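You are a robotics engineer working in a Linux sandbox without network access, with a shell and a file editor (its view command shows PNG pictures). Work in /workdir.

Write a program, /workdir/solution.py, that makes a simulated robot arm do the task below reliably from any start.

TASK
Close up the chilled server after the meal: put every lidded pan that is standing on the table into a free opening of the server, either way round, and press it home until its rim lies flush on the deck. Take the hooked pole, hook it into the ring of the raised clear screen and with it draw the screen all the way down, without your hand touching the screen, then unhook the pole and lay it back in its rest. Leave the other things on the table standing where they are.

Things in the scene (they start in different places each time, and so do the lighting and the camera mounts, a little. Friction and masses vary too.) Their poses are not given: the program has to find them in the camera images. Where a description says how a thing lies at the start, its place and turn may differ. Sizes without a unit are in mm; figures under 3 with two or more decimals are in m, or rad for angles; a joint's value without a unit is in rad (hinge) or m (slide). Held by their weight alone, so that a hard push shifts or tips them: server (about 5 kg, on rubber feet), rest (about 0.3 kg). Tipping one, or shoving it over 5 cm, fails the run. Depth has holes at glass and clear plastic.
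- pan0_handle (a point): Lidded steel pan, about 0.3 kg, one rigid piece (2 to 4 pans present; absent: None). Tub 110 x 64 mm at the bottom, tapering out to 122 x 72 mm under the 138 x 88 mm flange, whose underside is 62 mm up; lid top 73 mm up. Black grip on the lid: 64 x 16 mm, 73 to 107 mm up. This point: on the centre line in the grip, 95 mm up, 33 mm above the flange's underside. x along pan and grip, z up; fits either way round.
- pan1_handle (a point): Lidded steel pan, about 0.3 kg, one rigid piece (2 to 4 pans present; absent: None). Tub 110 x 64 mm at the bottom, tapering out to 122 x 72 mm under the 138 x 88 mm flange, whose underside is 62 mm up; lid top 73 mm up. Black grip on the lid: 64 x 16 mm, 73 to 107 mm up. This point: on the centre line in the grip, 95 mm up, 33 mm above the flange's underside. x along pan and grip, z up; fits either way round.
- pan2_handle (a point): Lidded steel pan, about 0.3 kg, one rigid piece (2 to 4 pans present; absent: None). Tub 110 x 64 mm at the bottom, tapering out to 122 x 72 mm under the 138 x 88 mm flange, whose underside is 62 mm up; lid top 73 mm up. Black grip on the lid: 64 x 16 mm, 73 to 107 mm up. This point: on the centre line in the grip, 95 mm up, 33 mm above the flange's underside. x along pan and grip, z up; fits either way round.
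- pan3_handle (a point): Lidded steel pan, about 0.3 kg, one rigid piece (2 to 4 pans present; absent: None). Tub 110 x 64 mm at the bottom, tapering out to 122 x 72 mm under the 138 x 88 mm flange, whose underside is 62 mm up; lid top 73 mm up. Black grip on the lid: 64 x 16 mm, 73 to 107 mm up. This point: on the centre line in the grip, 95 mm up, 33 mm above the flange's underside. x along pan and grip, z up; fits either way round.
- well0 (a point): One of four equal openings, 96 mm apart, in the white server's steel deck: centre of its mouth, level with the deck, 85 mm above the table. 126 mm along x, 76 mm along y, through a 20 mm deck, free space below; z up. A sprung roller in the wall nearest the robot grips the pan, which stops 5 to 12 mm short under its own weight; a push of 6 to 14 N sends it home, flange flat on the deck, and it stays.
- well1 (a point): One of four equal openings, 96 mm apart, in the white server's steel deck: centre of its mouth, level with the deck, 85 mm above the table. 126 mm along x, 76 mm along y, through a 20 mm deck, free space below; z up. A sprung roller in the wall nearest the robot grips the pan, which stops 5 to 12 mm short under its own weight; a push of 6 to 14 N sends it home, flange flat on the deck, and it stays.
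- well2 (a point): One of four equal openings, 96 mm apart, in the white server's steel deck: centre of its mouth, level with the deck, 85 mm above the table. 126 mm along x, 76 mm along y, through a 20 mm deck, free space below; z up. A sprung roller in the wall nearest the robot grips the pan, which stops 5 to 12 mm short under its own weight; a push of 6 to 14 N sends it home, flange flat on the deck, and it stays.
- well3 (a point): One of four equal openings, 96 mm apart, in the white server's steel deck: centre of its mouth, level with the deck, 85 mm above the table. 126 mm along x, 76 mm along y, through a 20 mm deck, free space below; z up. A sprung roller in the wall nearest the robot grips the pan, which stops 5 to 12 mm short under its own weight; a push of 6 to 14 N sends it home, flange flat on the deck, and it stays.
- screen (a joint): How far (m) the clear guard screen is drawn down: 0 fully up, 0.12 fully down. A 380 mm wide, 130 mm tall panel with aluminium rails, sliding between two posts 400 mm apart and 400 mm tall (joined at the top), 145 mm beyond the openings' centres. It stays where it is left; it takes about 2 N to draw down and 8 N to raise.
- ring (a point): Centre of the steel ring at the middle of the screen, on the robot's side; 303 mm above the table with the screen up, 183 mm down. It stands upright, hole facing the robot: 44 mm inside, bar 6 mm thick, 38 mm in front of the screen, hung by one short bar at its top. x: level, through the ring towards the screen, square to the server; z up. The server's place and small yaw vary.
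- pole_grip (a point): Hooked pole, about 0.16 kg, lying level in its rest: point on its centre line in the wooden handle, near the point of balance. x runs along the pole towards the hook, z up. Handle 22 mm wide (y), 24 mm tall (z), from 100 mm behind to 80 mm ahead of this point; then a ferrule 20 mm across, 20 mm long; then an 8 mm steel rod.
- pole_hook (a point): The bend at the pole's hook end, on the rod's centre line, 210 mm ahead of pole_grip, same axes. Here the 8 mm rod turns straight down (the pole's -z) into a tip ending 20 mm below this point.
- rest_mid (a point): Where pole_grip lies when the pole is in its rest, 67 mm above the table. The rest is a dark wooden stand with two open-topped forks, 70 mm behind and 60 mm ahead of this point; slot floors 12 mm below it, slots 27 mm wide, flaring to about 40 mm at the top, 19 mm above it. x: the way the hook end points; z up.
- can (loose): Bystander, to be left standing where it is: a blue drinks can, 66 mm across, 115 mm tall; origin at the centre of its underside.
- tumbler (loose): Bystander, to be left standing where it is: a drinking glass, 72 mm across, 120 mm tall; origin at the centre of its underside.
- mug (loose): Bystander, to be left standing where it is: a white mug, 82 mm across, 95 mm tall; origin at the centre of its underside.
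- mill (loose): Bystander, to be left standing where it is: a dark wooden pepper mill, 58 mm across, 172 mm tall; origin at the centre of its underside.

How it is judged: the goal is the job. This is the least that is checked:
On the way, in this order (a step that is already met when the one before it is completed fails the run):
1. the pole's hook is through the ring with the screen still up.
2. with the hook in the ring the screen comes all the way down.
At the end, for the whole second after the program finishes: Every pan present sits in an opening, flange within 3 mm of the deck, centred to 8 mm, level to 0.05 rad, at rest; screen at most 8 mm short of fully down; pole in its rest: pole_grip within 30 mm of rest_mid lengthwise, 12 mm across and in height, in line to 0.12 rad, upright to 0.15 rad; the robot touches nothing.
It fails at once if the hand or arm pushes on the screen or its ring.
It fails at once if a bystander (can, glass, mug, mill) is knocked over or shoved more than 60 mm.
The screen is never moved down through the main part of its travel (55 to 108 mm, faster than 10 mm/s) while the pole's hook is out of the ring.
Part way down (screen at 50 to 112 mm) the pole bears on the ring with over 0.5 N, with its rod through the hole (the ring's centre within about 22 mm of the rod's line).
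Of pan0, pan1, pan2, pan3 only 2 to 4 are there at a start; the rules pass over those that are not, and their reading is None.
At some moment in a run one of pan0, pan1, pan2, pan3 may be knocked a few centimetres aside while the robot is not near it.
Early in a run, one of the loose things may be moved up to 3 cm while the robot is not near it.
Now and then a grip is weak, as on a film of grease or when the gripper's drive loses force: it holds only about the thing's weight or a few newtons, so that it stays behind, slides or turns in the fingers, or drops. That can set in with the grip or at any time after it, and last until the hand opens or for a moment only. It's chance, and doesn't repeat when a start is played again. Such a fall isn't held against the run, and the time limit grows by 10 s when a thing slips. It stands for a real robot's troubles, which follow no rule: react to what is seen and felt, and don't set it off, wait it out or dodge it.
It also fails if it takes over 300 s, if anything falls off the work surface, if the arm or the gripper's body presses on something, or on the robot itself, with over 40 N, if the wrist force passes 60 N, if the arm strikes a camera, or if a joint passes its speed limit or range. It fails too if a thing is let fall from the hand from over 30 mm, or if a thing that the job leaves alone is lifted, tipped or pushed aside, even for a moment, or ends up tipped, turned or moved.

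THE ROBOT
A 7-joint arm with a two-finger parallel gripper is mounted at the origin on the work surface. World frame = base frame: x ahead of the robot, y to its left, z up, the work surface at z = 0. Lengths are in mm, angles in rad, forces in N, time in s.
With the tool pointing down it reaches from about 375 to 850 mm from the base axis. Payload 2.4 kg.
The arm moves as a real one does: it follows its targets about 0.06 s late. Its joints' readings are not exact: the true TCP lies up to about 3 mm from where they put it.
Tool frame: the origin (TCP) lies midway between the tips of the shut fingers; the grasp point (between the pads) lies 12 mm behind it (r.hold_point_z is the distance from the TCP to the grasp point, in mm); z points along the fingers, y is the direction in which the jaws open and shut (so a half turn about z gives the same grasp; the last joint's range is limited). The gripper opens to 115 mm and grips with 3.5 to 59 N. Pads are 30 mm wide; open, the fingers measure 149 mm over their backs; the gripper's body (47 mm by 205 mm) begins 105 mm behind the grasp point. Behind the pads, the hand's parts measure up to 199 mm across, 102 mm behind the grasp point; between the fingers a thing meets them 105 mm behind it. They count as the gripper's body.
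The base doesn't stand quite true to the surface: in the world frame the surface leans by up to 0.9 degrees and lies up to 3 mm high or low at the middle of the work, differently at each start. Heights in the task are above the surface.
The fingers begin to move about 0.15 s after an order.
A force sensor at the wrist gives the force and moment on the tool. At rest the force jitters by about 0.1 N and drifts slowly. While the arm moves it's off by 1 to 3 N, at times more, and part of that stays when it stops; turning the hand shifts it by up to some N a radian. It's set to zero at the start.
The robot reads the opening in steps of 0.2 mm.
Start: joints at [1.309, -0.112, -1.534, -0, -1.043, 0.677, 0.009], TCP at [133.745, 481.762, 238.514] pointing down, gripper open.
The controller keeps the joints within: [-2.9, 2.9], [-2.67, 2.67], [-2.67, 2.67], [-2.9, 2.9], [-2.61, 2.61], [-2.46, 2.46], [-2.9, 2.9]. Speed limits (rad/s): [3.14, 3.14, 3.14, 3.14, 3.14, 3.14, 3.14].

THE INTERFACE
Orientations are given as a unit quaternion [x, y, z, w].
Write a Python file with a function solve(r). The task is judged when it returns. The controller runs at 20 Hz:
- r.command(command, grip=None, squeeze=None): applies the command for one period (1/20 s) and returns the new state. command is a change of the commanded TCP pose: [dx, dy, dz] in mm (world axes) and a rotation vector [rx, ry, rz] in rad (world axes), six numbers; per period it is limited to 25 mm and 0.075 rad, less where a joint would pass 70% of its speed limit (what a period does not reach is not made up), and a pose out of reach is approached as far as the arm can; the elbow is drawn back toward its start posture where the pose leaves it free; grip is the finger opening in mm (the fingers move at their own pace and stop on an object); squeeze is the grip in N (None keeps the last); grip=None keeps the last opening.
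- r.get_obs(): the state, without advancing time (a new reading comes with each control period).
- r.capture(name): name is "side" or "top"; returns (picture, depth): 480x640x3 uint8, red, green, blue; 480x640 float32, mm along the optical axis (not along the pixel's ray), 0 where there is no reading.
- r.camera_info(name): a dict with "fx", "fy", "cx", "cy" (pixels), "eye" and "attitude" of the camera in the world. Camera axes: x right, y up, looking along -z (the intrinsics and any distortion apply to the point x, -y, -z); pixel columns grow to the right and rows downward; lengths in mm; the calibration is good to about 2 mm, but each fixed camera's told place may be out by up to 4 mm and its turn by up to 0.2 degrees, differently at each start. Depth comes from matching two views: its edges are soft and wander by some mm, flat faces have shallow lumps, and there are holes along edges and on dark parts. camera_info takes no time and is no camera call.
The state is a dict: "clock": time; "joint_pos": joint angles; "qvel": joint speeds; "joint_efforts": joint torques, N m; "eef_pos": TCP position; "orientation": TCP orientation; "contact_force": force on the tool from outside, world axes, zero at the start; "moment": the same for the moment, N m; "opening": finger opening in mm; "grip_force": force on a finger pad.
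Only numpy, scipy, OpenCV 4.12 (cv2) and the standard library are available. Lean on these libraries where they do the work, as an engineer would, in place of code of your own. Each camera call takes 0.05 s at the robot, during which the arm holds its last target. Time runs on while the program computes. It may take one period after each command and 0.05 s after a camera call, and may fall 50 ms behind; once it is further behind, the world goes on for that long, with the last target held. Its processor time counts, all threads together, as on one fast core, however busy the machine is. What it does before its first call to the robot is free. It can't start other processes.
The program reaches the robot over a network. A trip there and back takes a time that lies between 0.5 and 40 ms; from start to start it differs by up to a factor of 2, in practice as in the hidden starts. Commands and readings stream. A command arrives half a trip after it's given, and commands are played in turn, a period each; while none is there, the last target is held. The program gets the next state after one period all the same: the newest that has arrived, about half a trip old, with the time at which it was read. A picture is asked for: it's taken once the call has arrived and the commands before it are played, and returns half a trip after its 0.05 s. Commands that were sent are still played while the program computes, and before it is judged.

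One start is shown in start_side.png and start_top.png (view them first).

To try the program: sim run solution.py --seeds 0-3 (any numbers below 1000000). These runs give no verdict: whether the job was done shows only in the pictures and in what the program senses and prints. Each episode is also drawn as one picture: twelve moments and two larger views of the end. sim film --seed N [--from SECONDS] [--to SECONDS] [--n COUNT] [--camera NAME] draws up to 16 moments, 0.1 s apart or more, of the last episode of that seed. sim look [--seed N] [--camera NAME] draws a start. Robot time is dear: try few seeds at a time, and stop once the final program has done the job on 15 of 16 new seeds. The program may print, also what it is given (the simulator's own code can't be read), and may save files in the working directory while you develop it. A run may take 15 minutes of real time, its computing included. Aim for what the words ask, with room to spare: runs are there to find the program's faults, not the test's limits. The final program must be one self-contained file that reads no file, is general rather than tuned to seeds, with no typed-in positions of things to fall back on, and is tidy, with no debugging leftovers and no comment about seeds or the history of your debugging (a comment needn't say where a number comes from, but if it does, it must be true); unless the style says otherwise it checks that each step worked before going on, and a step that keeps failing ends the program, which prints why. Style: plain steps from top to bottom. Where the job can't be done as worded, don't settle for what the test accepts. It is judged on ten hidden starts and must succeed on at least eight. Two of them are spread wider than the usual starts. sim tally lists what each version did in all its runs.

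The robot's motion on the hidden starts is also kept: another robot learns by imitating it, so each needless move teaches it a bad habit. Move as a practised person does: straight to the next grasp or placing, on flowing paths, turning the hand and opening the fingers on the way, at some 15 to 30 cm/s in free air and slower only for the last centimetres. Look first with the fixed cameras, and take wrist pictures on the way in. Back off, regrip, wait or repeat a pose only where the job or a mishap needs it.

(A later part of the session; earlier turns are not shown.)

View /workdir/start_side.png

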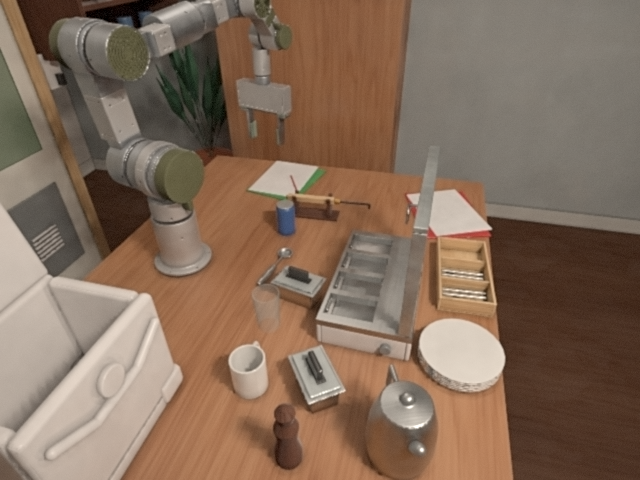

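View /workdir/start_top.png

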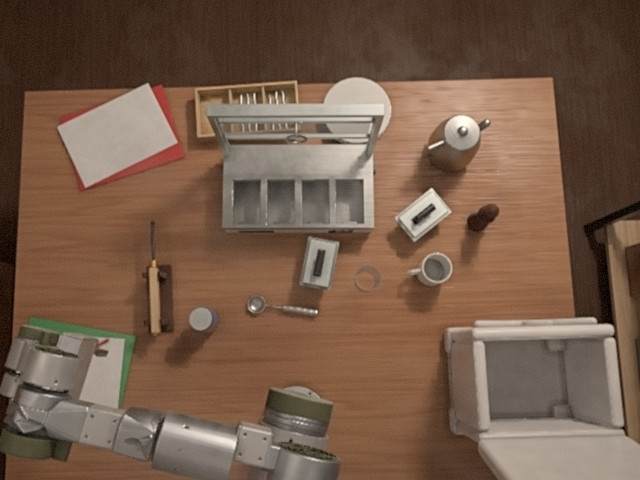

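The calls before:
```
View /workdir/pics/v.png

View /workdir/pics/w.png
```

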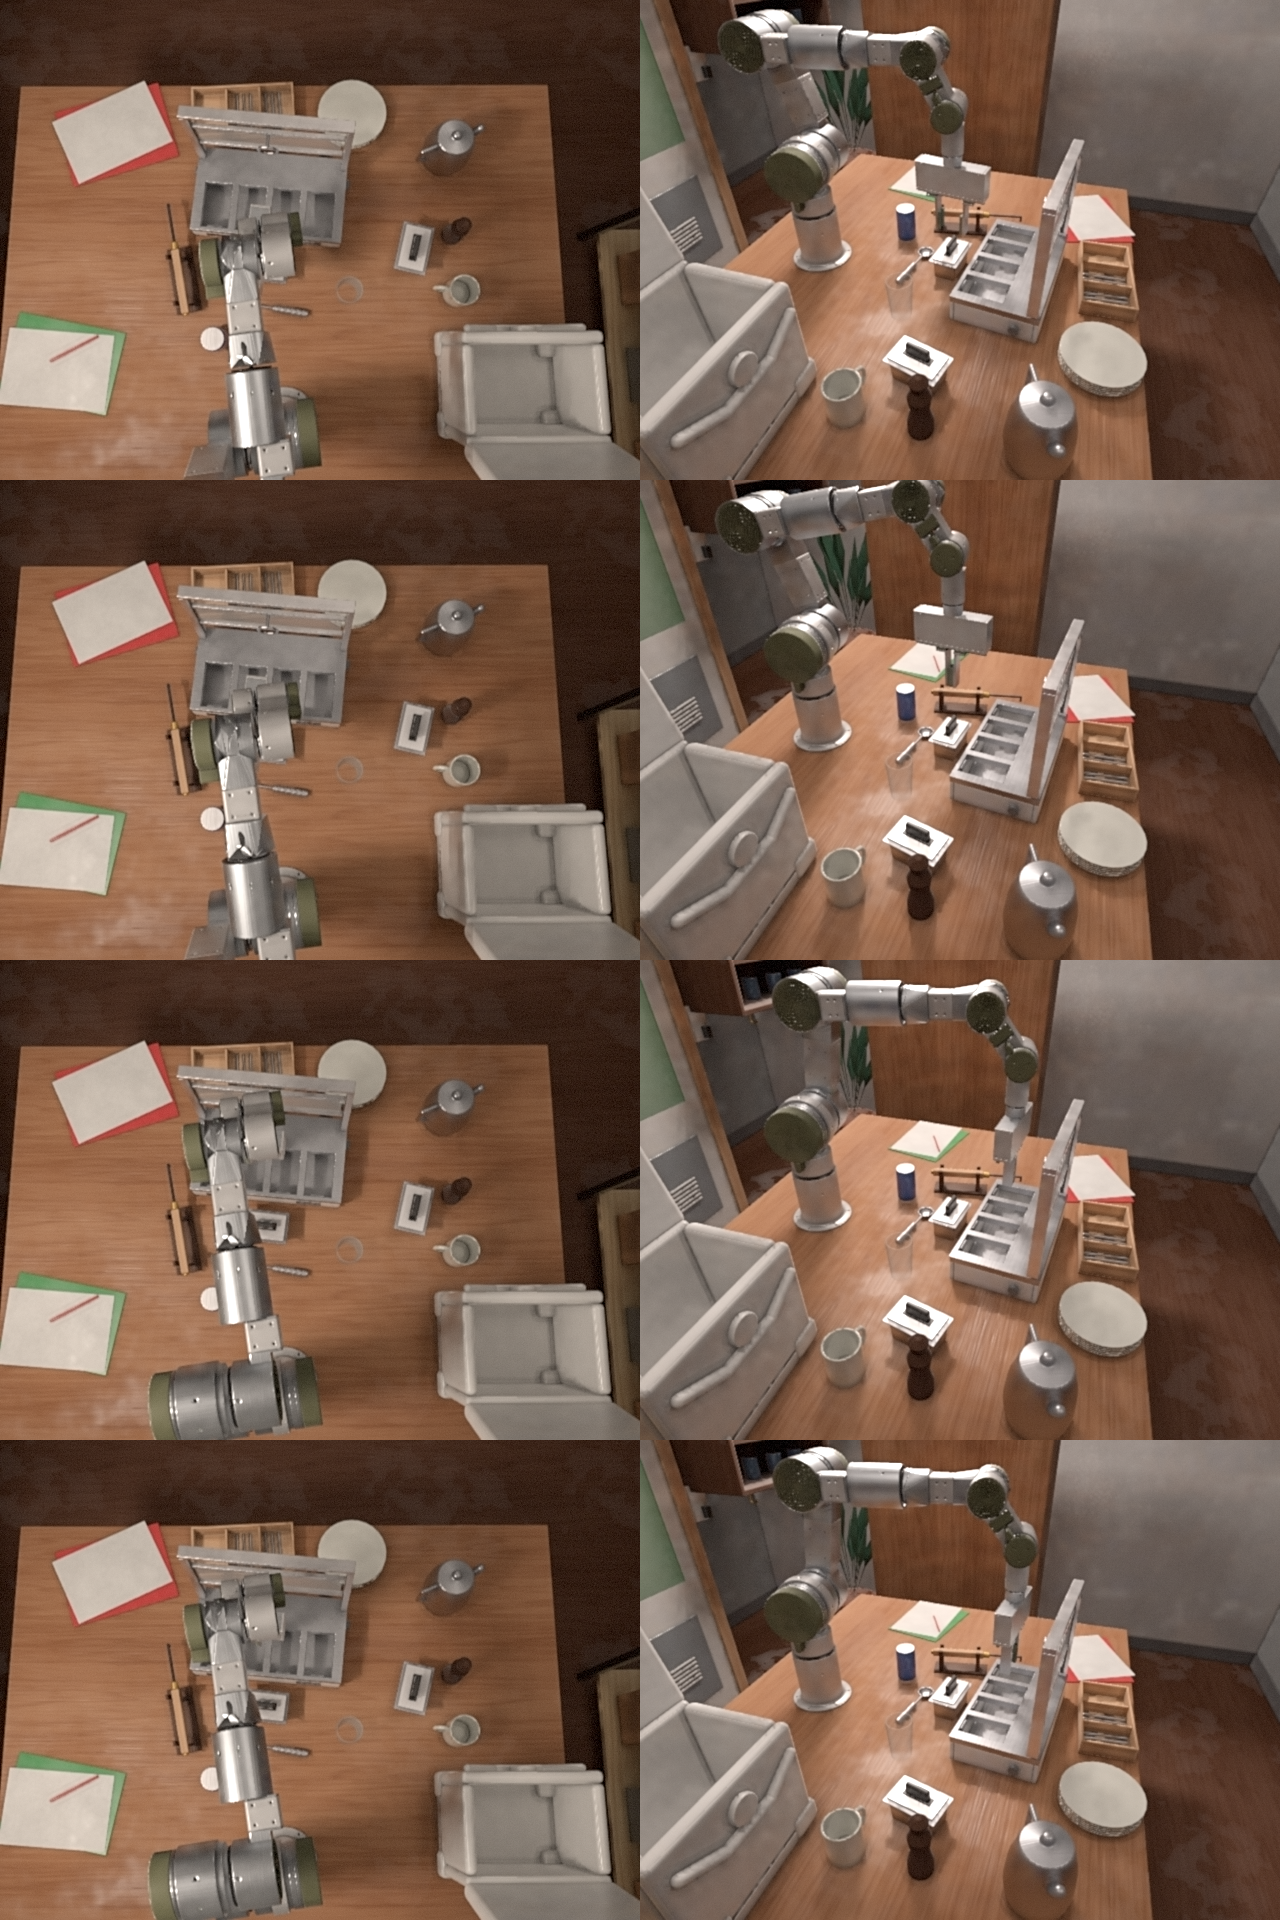

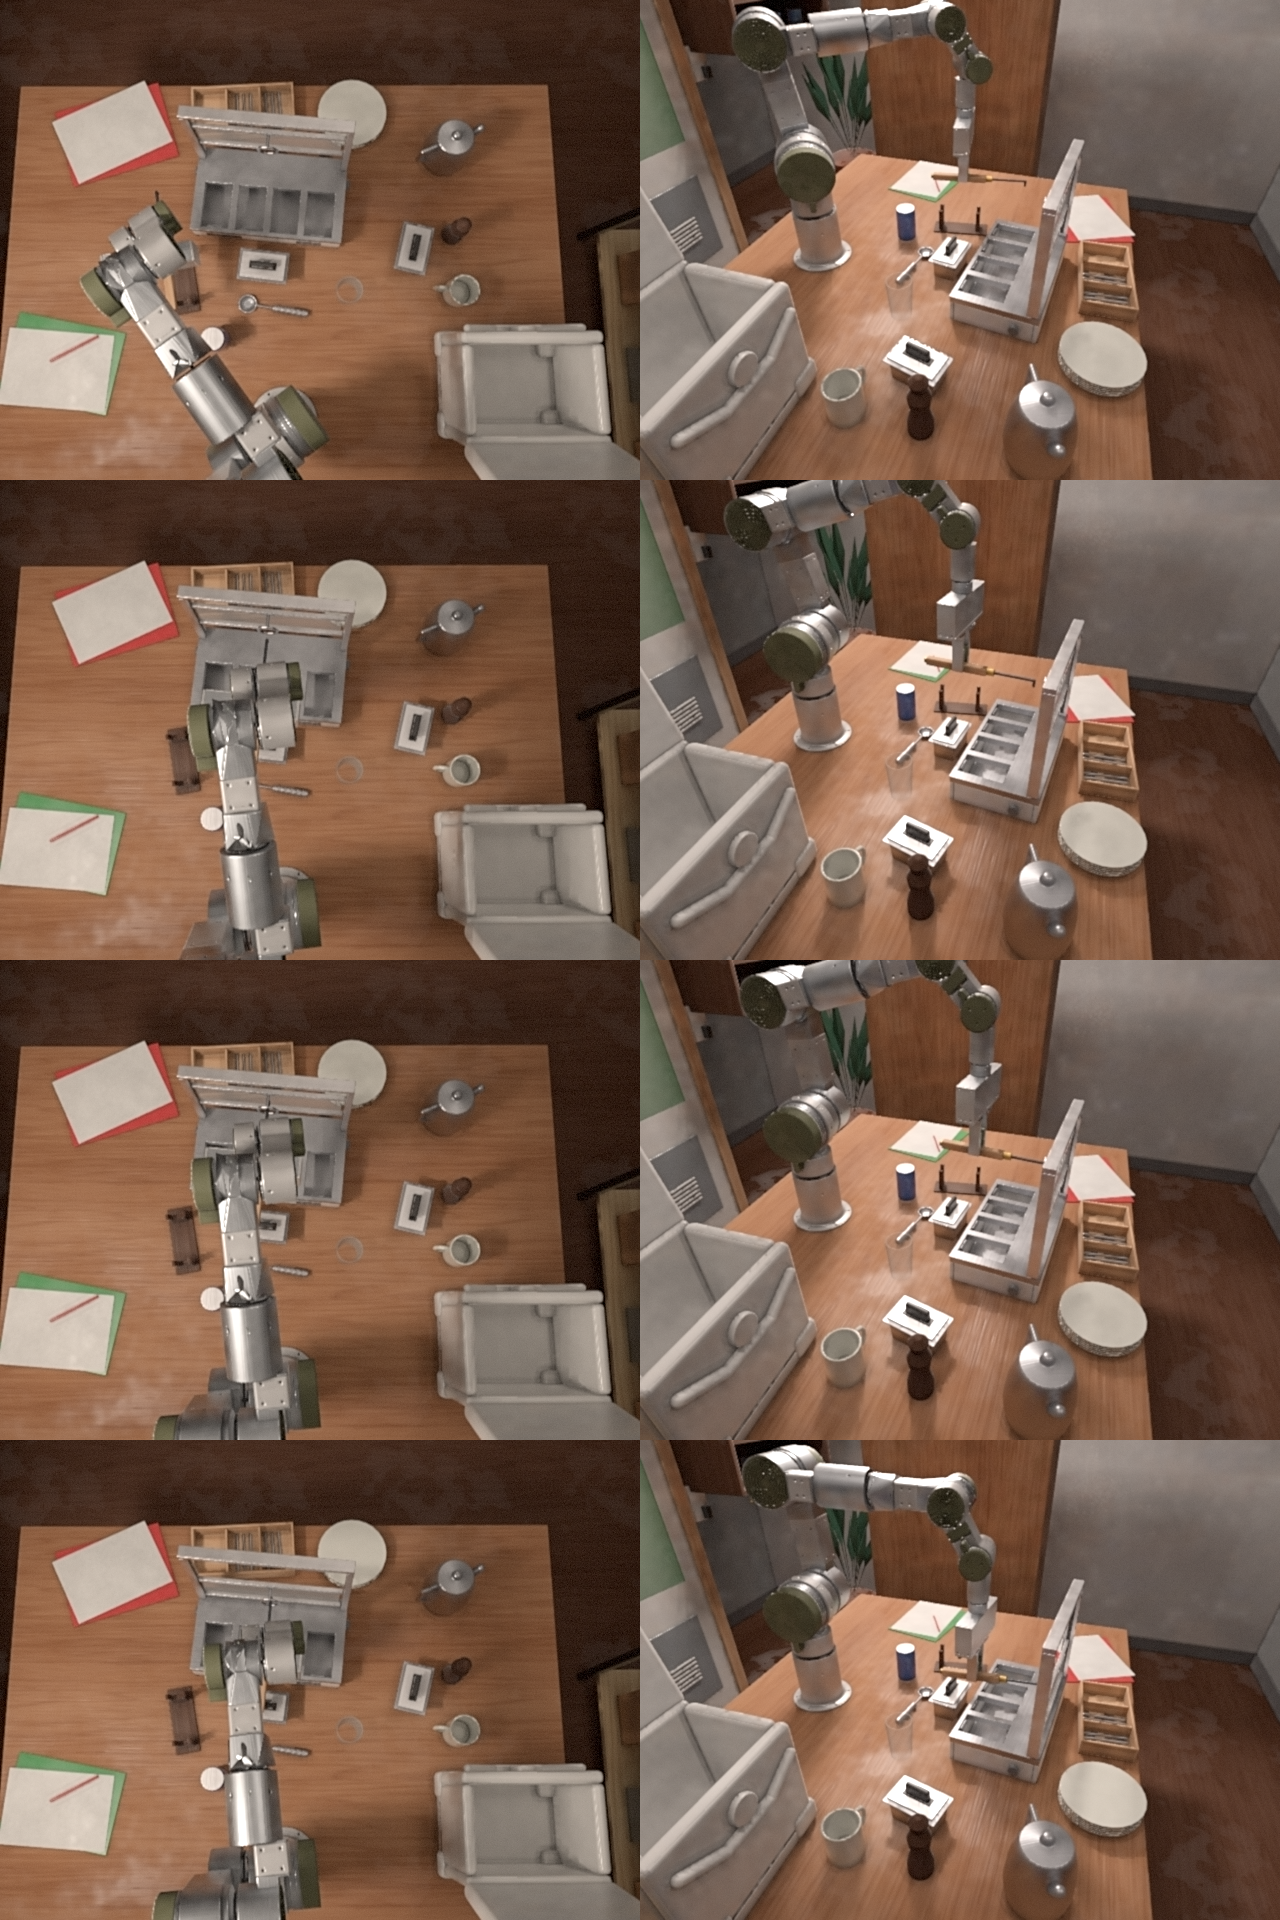

